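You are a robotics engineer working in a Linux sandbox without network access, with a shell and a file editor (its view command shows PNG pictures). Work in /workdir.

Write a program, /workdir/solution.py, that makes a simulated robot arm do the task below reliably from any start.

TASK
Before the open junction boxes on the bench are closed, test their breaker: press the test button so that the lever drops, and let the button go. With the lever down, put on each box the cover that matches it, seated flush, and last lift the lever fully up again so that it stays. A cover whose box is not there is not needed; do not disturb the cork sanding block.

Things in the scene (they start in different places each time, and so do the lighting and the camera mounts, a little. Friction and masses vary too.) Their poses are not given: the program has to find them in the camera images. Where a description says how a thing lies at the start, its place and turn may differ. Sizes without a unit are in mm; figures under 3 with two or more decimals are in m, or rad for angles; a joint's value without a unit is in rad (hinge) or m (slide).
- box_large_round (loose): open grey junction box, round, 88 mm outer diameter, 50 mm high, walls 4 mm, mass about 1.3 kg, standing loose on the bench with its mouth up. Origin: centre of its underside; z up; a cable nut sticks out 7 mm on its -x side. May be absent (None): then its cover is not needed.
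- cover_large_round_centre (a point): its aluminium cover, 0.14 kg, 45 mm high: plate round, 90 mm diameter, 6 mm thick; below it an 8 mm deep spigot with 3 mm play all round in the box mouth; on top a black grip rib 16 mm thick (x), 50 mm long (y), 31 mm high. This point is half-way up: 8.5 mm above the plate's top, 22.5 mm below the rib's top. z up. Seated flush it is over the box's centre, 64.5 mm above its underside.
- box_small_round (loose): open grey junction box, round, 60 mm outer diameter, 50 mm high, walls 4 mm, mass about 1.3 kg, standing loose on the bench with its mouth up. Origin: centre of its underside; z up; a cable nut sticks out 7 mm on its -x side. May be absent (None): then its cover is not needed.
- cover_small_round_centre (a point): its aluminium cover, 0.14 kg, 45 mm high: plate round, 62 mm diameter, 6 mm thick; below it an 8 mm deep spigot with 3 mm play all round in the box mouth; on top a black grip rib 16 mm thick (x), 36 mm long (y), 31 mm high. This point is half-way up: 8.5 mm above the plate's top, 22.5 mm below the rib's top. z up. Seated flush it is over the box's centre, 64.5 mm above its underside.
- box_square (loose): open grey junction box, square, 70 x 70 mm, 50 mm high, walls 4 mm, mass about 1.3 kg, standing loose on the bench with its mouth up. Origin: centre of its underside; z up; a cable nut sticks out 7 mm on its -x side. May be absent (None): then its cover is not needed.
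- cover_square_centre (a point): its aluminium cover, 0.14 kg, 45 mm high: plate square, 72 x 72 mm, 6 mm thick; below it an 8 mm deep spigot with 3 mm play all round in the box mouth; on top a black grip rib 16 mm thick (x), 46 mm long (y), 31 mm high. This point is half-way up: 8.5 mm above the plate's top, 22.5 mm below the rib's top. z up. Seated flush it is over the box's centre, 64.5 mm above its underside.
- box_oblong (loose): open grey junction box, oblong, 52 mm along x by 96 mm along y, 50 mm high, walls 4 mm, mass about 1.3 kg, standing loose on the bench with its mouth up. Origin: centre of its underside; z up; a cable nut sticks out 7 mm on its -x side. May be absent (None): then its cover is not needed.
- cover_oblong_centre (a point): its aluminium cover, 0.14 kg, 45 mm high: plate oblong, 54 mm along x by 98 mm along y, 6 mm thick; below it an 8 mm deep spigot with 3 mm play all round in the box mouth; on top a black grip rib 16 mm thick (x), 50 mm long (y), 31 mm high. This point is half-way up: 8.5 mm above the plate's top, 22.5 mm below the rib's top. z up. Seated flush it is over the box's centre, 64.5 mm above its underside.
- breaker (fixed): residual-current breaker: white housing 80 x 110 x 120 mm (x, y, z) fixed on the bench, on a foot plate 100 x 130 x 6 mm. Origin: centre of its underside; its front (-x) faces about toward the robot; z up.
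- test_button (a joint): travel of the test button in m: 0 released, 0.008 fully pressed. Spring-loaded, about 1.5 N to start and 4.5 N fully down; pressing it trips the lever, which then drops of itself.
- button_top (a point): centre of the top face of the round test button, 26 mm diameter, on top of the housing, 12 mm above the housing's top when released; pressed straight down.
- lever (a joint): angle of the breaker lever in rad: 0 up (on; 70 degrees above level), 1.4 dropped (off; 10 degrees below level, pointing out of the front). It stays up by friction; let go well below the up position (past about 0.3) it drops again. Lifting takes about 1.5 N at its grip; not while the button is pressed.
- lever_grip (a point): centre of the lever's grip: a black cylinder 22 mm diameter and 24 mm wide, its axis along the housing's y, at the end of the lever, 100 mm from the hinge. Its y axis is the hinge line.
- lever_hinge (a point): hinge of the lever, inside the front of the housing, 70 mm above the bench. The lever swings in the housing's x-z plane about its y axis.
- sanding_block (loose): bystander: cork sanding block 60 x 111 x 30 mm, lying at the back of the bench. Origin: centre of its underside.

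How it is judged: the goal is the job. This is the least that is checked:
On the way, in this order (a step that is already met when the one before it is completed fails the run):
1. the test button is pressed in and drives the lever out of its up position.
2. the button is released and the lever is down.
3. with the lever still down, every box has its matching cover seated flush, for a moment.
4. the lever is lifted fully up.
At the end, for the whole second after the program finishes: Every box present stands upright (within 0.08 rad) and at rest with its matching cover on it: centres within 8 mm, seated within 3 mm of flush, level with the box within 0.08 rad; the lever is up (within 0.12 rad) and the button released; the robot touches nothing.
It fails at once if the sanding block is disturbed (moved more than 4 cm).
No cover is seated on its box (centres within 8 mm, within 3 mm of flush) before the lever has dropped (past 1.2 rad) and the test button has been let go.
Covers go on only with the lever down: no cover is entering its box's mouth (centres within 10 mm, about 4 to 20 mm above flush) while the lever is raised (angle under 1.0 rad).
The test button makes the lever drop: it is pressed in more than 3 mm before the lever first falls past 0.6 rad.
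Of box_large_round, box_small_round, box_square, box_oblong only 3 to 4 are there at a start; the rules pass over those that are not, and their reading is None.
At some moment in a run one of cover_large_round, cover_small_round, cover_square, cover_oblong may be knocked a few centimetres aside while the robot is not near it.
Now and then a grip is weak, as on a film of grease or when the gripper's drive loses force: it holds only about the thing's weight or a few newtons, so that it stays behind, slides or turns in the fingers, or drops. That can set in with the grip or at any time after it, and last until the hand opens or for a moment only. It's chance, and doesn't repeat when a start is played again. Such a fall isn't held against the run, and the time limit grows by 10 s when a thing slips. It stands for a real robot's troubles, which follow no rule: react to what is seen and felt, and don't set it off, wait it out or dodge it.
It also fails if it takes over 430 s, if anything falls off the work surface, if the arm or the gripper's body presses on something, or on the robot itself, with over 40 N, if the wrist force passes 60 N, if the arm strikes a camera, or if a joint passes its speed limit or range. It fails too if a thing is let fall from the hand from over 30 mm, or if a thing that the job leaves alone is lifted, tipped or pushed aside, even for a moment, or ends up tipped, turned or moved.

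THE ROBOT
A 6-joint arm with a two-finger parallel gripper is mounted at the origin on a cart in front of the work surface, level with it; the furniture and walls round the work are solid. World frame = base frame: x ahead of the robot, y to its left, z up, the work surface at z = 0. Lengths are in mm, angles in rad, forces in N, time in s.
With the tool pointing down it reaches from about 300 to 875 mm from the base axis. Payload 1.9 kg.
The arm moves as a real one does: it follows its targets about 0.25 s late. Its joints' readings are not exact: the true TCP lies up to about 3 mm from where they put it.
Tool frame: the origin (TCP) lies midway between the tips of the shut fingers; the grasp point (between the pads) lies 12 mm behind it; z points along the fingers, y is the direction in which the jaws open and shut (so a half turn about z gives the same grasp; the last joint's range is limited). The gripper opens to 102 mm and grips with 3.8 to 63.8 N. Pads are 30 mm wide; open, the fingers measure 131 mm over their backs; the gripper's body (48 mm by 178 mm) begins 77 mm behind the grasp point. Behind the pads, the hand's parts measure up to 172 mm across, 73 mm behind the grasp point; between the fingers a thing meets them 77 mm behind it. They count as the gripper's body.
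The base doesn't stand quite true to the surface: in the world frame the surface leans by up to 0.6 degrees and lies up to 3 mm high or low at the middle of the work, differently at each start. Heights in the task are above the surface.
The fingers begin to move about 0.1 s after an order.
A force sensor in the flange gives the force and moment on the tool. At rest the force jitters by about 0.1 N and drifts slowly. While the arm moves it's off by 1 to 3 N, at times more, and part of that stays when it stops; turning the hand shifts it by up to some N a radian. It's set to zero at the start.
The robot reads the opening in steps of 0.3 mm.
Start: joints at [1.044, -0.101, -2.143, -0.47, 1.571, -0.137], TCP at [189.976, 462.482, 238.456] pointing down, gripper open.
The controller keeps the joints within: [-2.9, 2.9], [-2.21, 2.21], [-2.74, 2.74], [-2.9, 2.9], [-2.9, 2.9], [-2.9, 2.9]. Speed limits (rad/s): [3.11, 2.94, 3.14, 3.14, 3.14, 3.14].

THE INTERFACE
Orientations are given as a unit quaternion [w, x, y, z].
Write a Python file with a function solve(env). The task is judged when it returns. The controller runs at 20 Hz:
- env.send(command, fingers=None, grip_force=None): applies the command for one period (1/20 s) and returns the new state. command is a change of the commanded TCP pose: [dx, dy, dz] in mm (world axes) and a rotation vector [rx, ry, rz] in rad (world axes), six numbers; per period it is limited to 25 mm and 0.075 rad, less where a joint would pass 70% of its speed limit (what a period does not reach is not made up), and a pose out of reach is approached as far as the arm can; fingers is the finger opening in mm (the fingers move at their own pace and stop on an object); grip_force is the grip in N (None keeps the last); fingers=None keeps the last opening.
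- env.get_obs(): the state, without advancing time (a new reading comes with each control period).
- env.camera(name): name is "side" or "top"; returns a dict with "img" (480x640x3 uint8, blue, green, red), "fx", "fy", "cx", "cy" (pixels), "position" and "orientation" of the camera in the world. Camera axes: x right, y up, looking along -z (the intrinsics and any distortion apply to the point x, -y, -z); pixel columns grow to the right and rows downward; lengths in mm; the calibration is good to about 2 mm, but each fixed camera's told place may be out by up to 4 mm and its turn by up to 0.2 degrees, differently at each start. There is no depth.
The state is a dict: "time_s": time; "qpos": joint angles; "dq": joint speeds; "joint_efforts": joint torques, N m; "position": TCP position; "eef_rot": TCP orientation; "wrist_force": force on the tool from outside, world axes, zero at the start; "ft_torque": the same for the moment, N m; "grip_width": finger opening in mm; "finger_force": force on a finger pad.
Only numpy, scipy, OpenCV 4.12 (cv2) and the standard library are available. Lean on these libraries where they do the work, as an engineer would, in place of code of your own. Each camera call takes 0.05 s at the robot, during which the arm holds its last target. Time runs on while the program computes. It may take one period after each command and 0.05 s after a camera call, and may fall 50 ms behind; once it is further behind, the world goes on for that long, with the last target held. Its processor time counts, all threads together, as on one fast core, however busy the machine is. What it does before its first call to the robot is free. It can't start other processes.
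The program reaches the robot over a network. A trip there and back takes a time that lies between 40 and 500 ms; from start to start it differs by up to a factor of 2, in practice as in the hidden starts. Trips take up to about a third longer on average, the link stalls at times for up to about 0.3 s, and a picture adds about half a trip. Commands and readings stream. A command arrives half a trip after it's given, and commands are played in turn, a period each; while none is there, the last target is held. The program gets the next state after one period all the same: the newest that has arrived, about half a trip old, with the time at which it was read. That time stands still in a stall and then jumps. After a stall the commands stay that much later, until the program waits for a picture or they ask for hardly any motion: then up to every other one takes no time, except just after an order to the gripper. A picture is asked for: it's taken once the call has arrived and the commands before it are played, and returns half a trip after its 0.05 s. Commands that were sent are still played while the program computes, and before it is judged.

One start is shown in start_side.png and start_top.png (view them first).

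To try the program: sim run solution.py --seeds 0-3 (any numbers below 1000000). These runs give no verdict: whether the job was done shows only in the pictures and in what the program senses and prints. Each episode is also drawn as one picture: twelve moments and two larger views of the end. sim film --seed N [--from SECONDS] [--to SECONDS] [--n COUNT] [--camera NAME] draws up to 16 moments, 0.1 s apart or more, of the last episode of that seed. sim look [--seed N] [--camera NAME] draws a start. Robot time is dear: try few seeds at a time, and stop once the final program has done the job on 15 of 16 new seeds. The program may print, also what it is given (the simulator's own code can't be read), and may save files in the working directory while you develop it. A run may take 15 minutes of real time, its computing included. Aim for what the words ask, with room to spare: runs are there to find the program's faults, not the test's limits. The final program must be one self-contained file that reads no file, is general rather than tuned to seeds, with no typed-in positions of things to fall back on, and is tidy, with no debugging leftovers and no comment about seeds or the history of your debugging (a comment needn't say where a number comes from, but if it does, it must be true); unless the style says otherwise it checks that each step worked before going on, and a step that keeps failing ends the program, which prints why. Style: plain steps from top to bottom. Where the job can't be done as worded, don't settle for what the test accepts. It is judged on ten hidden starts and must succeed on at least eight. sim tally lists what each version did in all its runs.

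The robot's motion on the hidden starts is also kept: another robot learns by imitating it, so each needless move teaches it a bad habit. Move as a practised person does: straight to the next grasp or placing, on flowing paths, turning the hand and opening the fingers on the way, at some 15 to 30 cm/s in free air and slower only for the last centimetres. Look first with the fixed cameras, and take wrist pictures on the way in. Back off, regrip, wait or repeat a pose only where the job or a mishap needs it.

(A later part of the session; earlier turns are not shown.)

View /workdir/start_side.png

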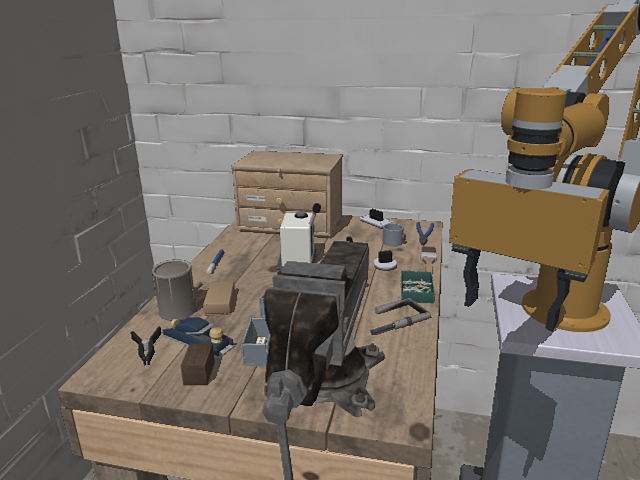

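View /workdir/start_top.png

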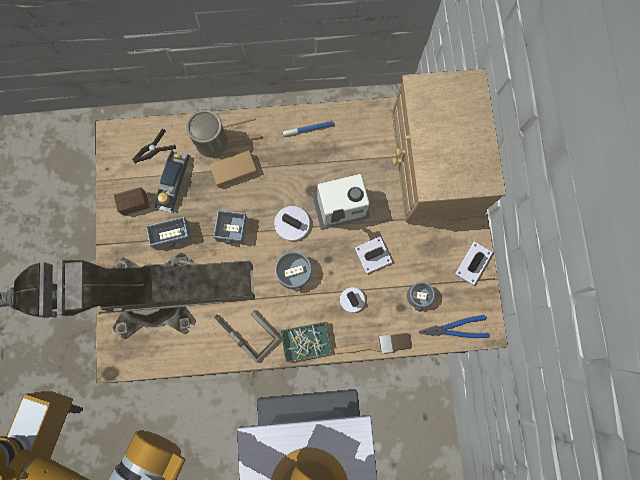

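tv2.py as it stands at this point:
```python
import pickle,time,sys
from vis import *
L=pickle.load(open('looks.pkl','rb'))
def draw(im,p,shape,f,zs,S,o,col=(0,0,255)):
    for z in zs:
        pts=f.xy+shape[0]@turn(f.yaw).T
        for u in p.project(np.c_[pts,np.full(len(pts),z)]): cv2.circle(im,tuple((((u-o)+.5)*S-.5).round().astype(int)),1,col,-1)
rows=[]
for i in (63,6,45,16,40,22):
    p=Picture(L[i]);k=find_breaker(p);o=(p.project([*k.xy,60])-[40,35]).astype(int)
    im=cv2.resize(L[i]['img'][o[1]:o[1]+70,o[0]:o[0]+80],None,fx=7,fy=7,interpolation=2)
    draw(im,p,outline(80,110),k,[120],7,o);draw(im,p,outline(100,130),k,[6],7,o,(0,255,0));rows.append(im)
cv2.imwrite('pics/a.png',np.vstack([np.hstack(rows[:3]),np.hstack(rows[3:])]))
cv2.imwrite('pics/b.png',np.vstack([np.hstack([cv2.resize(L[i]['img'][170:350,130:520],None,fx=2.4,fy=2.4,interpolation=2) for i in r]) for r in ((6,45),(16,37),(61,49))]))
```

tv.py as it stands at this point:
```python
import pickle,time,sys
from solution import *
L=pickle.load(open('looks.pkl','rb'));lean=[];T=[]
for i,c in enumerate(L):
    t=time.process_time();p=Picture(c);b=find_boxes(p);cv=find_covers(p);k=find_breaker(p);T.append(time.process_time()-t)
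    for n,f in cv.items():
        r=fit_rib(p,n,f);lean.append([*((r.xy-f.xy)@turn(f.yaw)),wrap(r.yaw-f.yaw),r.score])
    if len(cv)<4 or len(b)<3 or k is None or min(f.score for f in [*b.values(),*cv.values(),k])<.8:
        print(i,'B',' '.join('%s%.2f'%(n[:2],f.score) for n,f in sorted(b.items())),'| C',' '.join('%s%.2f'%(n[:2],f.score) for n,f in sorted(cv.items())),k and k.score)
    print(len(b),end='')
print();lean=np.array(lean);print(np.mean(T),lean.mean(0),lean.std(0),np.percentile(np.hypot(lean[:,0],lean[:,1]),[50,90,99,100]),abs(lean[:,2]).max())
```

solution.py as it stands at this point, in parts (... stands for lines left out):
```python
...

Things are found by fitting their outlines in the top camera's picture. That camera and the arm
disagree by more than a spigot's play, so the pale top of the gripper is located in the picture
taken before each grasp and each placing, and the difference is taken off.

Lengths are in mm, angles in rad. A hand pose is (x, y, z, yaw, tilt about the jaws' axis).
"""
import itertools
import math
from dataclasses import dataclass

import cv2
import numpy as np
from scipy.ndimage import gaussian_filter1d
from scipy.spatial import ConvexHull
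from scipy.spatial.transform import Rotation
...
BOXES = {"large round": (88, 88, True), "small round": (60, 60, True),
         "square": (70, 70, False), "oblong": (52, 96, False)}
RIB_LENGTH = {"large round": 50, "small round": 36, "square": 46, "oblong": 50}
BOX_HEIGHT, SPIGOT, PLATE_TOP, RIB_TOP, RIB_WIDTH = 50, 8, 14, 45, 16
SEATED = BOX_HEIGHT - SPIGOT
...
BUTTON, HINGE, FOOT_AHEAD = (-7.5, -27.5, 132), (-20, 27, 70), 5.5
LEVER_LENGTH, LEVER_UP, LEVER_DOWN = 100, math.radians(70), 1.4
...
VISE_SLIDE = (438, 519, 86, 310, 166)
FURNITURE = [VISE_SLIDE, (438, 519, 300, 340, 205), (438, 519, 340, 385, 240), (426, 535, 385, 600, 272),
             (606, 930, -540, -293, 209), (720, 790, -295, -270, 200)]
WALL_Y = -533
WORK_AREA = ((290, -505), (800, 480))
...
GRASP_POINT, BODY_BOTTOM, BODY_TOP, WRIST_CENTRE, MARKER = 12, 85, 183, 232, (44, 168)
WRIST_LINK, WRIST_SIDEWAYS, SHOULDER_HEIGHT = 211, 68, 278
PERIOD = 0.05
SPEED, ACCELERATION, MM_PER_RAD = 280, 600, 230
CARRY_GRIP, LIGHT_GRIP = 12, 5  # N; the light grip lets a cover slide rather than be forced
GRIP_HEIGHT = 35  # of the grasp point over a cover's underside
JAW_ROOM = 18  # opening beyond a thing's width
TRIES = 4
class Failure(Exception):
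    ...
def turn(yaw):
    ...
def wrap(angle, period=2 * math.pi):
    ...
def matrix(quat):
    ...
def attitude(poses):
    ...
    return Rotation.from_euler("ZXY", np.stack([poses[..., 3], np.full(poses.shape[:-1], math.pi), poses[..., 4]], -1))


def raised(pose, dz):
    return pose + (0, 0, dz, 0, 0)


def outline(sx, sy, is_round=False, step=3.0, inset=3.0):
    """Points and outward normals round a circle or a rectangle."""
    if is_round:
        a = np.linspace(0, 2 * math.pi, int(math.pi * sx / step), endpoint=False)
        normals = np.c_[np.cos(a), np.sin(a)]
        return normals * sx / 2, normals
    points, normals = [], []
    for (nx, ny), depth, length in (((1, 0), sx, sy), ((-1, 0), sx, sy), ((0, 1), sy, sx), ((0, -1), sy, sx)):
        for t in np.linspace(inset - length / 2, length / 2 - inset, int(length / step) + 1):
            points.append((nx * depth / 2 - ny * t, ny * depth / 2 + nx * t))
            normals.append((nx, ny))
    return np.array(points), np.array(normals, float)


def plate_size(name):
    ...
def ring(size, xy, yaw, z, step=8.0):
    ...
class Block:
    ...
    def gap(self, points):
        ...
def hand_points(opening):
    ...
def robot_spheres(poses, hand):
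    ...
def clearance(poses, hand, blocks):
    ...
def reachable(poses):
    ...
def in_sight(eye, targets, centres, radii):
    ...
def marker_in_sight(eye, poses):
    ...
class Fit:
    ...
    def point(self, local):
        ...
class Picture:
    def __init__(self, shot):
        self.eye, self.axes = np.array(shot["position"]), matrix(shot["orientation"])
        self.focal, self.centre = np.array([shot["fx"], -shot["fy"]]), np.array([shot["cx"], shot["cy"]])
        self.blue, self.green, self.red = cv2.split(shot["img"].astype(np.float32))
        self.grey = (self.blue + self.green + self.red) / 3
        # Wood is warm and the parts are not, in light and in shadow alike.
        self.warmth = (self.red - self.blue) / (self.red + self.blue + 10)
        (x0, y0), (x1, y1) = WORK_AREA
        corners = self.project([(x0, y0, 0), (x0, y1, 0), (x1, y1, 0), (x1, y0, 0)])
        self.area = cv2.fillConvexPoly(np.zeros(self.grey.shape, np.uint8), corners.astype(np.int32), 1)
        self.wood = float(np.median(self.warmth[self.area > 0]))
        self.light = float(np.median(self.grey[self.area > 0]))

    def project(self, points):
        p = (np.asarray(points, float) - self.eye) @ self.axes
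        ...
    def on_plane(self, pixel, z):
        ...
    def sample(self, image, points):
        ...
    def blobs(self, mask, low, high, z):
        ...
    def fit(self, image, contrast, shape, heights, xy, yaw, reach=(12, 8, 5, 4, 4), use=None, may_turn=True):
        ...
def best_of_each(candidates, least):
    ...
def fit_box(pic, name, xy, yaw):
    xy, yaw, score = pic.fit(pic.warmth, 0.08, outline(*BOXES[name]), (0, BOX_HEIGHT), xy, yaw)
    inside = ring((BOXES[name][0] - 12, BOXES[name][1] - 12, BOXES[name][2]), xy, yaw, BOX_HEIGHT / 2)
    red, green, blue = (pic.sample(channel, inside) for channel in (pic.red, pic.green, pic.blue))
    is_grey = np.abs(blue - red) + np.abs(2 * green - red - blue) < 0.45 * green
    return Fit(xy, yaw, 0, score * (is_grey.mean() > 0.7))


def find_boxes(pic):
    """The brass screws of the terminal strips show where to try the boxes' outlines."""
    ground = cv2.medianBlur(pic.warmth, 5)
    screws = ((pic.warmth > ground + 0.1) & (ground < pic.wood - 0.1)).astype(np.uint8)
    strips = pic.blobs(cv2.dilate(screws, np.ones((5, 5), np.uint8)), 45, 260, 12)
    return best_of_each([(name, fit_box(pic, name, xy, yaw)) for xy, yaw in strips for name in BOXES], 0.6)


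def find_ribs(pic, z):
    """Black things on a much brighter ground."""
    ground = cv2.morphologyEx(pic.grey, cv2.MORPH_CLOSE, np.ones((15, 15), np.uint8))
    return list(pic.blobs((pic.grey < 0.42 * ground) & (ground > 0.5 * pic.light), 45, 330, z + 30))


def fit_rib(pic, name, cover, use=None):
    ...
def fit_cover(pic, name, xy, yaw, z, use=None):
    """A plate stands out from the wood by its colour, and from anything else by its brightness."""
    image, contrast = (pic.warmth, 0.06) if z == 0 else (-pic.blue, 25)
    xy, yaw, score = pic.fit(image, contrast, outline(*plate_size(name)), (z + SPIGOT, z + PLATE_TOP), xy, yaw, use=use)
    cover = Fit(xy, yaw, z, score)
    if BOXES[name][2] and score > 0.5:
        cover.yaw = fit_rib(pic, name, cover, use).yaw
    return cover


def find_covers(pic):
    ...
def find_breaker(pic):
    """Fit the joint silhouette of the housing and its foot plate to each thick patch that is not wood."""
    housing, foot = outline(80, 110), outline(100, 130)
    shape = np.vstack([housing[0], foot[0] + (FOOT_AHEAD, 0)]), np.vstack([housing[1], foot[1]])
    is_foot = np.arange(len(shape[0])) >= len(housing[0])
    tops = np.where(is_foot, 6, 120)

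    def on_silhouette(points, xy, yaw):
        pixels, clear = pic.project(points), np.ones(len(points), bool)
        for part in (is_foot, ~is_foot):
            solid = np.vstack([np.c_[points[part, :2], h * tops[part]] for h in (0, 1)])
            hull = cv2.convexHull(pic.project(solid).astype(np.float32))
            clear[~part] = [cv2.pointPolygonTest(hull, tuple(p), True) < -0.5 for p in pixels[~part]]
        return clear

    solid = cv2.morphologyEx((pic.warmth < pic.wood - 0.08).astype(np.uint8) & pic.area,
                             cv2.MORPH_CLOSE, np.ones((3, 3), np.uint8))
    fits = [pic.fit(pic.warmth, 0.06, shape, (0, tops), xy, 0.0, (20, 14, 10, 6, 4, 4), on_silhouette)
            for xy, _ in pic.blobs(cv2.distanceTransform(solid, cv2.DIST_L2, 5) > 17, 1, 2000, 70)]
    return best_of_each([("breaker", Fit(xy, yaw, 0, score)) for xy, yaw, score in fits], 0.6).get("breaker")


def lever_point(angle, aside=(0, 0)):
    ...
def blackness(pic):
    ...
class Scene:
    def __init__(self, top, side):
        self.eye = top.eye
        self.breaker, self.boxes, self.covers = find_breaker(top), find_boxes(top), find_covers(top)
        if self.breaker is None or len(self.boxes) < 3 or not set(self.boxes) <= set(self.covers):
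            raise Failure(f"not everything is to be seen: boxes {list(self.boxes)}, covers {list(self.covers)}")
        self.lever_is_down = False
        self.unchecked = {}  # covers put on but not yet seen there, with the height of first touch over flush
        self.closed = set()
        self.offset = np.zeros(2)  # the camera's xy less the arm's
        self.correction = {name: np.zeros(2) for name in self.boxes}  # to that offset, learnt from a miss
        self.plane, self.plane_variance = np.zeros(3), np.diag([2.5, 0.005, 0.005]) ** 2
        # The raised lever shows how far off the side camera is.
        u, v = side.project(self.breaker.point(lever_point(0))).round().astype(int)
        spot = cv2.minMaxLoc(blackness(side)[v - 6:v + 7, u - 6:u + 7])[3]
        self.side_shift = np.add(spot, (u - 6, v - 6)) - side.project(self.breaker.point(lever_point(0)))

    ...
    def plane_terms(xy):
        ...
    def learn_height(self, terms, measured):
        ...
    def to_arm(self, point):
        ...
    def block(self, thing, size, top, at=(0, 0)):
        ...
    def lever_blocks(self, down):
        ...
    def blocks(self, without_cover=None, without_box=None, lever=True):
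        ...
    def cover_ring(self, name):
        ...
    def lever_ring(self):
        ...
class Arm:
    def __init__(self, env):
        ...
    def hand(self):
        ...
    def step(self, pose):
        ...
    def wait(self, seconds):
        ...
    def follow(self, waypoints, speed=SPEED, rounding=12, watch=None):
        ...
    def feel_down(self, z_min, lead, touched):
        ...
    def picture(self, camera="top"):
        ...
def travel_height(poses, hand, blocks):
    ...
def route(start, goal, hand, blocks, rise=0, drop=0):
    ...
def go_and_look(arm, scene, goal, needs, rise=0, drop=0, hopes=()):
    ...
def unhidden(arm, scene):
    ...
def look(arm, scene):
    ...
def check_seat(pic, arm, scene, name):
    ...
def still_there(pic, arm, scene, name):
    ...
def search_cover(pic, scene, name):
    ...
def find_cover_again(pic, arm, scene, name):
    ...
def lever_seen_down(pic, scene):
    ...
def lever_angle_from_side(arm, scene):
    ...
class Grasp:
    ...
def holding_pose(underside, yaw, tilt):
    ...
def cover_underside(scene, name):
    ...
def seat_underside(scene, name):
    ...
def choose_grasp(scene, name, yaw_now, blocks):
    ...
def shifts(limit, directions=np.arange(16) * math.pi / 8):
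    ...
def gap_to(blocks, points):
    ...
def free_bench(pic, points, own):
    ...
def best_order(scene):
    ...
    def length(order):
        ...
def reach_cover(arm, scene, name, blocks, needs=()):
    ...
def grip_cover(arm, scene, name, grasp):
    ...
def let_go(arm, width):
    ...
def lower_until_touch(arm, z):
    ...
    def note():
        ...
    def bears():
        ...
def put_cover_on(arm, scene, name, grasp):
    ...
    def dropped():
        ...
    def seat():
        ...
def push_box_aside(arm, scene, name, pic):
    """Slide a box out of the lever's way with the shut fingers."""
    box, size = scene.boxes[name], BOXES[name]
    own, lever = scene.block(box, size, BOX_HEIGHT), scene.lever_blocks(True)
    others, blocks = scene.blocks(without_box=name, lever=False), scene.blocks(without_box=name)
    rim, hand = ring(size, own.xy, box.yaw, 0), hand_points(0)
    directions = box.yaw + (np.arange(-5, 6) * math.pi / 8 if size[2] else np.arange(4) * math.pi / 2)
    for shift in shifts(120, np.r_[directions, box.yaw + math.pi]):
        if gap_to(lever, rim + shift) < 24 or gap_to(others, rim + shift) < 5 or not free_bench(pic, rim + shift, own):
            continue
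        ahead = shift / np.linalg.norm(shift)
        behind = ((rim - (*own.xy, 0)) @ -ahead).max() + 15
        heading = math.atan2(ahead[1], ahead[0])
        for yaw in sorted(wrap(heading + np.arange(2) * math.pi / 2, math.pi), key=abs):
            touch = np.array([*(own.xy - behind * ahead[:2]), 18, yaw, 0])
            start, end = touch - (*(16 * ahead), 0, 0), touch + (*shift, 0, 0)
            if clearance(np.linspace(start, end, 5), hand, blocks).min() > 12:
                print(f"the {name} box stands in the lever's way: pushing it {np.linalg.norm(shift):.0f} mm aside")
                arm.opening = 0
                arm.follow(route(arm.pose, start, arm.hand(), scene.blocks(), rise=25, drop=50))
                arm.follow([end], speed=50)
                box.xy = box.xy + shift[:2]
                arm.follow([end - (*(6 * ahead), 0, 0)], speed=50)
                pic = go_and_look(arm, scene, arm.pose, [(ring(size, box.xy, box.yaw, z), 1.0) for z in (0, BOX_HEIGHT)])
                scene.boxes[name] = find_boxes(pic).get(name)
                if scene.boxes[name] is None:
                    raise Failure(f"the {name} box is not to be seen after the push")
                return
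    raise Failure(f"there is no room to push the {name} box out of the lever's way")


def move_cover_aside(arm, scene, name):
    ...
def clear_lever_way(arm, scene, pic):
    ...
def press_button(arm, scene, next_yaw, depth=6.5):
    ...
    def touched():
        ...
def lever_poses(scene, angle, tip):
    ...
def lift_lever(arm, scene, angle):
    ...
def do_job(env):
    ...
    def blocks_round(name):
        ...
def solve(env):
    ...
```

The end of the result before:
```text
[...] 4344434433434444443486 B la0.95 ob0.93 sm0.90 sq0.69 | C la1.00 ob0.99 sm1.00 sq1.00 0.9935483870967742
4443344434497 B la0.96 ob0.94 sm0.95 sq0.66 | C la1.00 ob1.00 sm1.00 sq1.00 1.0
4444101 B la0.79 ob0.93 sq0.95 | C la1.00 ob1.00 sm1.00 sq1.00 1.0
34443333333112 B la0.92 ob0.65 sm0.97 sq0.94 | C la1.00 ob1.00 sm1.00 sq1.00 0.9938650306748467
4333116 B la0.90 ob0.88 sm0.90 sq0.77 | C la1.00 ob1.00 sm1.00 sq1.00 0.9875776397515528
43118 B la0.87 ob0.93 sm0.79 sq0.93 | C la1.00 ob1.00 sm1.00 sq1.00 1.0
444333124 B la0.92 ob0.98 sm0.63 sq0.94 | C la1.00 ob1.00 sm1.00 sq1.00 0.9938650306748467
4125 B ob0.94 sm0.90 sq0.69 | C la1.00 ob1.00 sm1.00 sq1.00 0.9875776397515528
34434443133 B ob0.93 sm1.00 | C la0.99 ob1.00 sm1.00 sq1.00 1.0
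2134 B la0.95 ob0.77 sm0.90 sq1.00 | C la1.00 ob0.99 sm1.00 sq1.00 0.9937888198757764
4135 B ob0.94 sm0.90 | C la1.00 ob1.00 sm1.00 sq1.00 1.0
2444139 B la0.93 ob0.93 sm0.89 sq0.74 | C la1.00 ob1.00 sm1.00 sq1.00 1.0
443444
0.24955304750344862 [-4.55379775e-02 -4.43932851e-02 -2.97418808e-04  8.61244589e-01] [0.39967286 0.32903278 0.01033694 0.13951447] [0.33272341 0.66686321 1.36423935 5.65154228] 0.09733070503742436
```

```bash
cd /workdir; cat > tv2.py <<'E'
import pickle,sys
from solution import *
L=pickle.load(open('looks.pkl','rb'));ims=[]
for i in map(int,sys.argv[1:]):
    p=Picture(L[i]);im=cv2.resize(L[i]['img'][160:370,130:530],None,fx=1.6,fy=1.6,interpolation=2)
    for n,f in find_boxes(p).items():
        for u in p.project(ring(BOXES[n],f.xy,f.yaw,50,5)): cv2.circle(im,tuple(((u-[130,160]+.5)*1.6-.5).round().astype(int)),0,(0,0,255),-1)
        cv2.putText(im,'%s%.2f'%(n[:2],f.score),tuple(((p.project([*f.xy,50])-[150,180])*1.6).astype(int)),0,.5,(0,0,255))
    cv2.putText(im,str(i),(5,20),0,.7,(255,0,0),2);ims.append(im)
cv2.imwrite('pics/a.png',np.vstack([np.hstack(ims[k:k+3]) for k in range(0,len(ims),3)]))
E
python3 tv2.py 6 13 43 62 66 86 97 112 124 125 133 135
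```

View /workdir/pics/a.png

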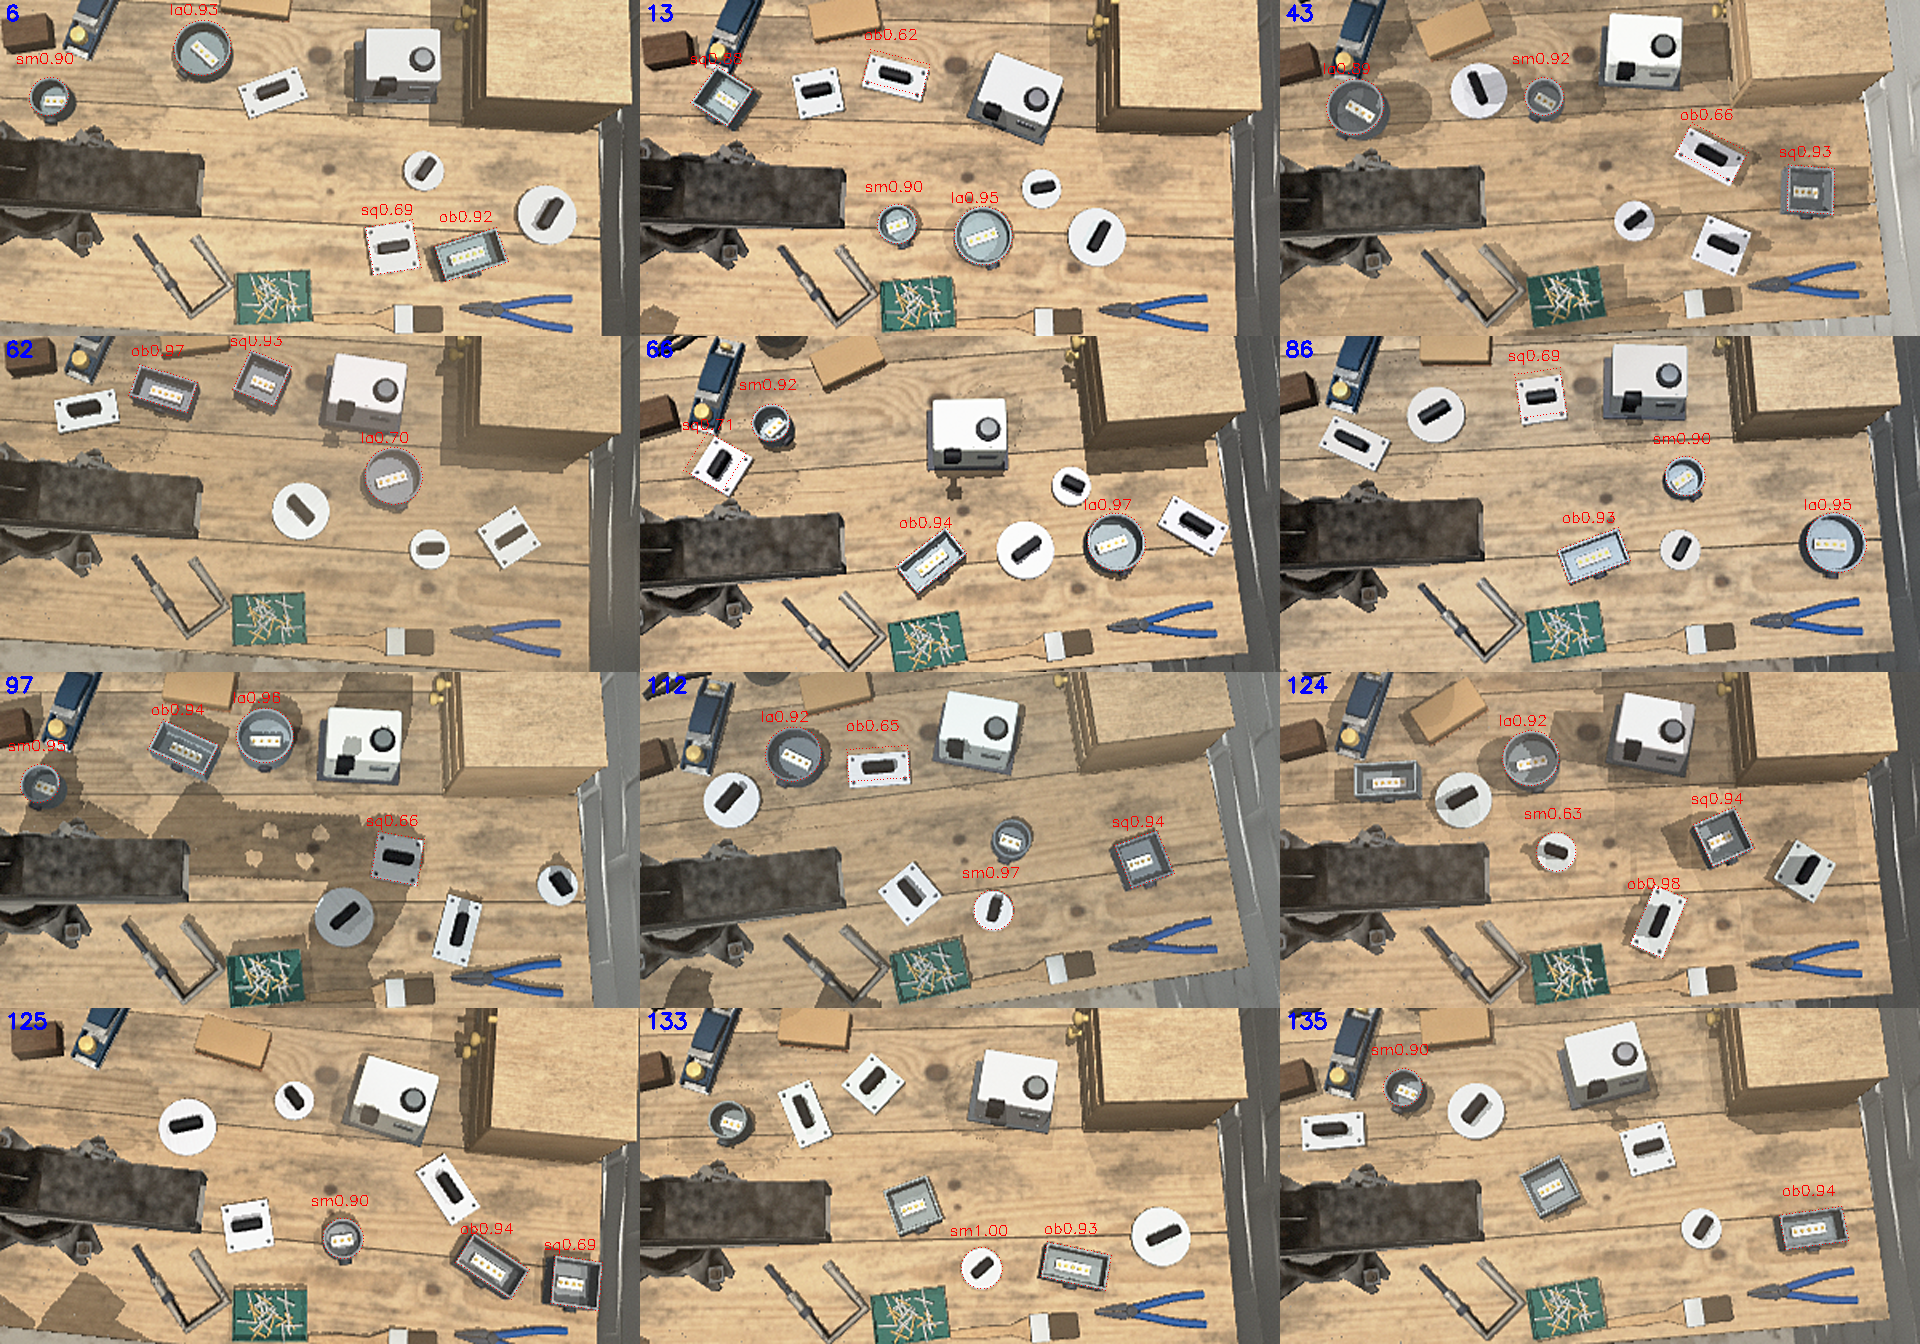

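```bash
cd /workdir; python3 - <<'E'
s=open('solution.py').read()
a=s.index("def find_boxes");b=s.index("def find_ribs")
s=s[:a]+'''def find_boxes(pic, covers):
    """Try the boxes' outlines on each row of brass screws, and on each thick patch that is not wood."""
    brass = pic.red - pic.blue
    screws = (brass - cv2.medianBlur(brass, 5) > 0.12 * pic.light) & (pic.thickness > 4)
    starts = list(pic.blobs(cv2.dilate(screws.astype(np.uint8), np.ones((5, 5), np.uint8)), 45, 260, 12))
    starts += [(xy, yaw) for xy, _ in pic.blobs(pic.thickness > 9, 1, 450, 25) for yaw in np.arange(4) * math.pi / 4]
    fits = [(name, fit_box(pic, name, xy, yaw)) for xy, yaw in starts for name in BOXES
            if all(math.dist(xy, cover.xy) > 40 for cover in covers.values())]
    return best_of_each(fits, 0.62)


'''+s[b:]
s=s.replace('''self.grey[self.area > 0]))
''','''self.grey[self.area > 0]))
        solid = cv2.morphologyEx((self.warmth < self.wood - 0.05).astype(np.uint8), cv2.MORPH_CLOSE, np.ones((3, 3), np.uint8))
        self.thickness = cv2.distanceTransform(solid & self.area, cv2.DIST_L2, 5)  # pixels to the nearest wood
''')
s=s.replace('''    solid = cv2.morphologyEx((pic.warmth < pic.wood - 0.08).astype(np.uint8) & pic.area,
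                             cv2.MORPH_CLOSE, np.ones((3, 3), np.uint8))
''','').replace("pic.blobs(cv2.distanceTransform(solid, cv2.DIST_L2, 5) > 17,","pic.blobs(pic.thickness > 17,")
s=s.replace("pic.warmth, 0.08, outline(*BOXES","pic.warmth, 0.05, outline(*BOXES").replace("pic.warmth, 0.06","pic.warmth, 0.05")
s=s.replace("self.breaker, self.boxes, self.covers = find_breaker(top), find_boxes(top), find_covers(top)","self.breaker, self.covers = find_breaker(top), find_covers(top)\n        self.boxes = find_boxes(top, self.covers)")
s=s.replace("find_boxes(pic).get","find_boxes(pic, scene.covers).get")
s=s.replace("def outline(","@functools.cache\ndef outline(").replace("import itertools","import functools\nimport itertools")
open('solution.py','w').write(s)
E
sed -i 's/b=find_boxes(p);cv=find_covers(p)/cv=find_covers(p);b=find_boxes(p,cv)/; s/print(len(b),end=..)/N.append(len(b))/; s/T=\[\]/T=[];N=[]/' tv.py; echo "print(''.join(map(str,N)));print([i for i,n in enumerate(N) if n==3])" >> tv.py; sed -i 's/find_boxes(p)/find_boxes(p,find_covers(p))/' tv2.py; python3 tv.py
```

```text
6 B ob0.96 sm0.90 | C la1.00 ob1.00 sm1.00 sq1.00 0.9869281045751634
12 B ob0.66 sm0.90 sq0.98 | C la1.00 ob1.00 sm1.00 sq1.00 1.0

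0.2927555476551726 [-4.55307618e-02 -4.43728582e-02 -2.96224671e-04  8.61195328e-01] [0.39967137 0.32903739 0.01034171 0.13957894] [0.33438019 0.66686321 1.36423935 5.65183896] 0.09733070503742436
3343432443433343433333433334443344343344443343444444444433433434343344434433434443443434443443344344434443333333333343344333334434443333444343444
[0, 1, 3, 5, 9, 11, 12, 13, 15, 17, 18, 19, 20, 21, 23, 24, 25, 26, 30, 31, 34, 36, 37, 42, 43, 45, 56, 57, 59, 60, 62, 64, 66, 67, 71, 74, 75, 77, 81, 84, 86, 90, 93, 94, 97, 101, 105, 106, 107, 108, 109, 110, 111, 112, 113, 114, 115, 117, 118, 121, 122, 123, 124, 125, 128, 132, 133, 134, 135, 139, 141]
```

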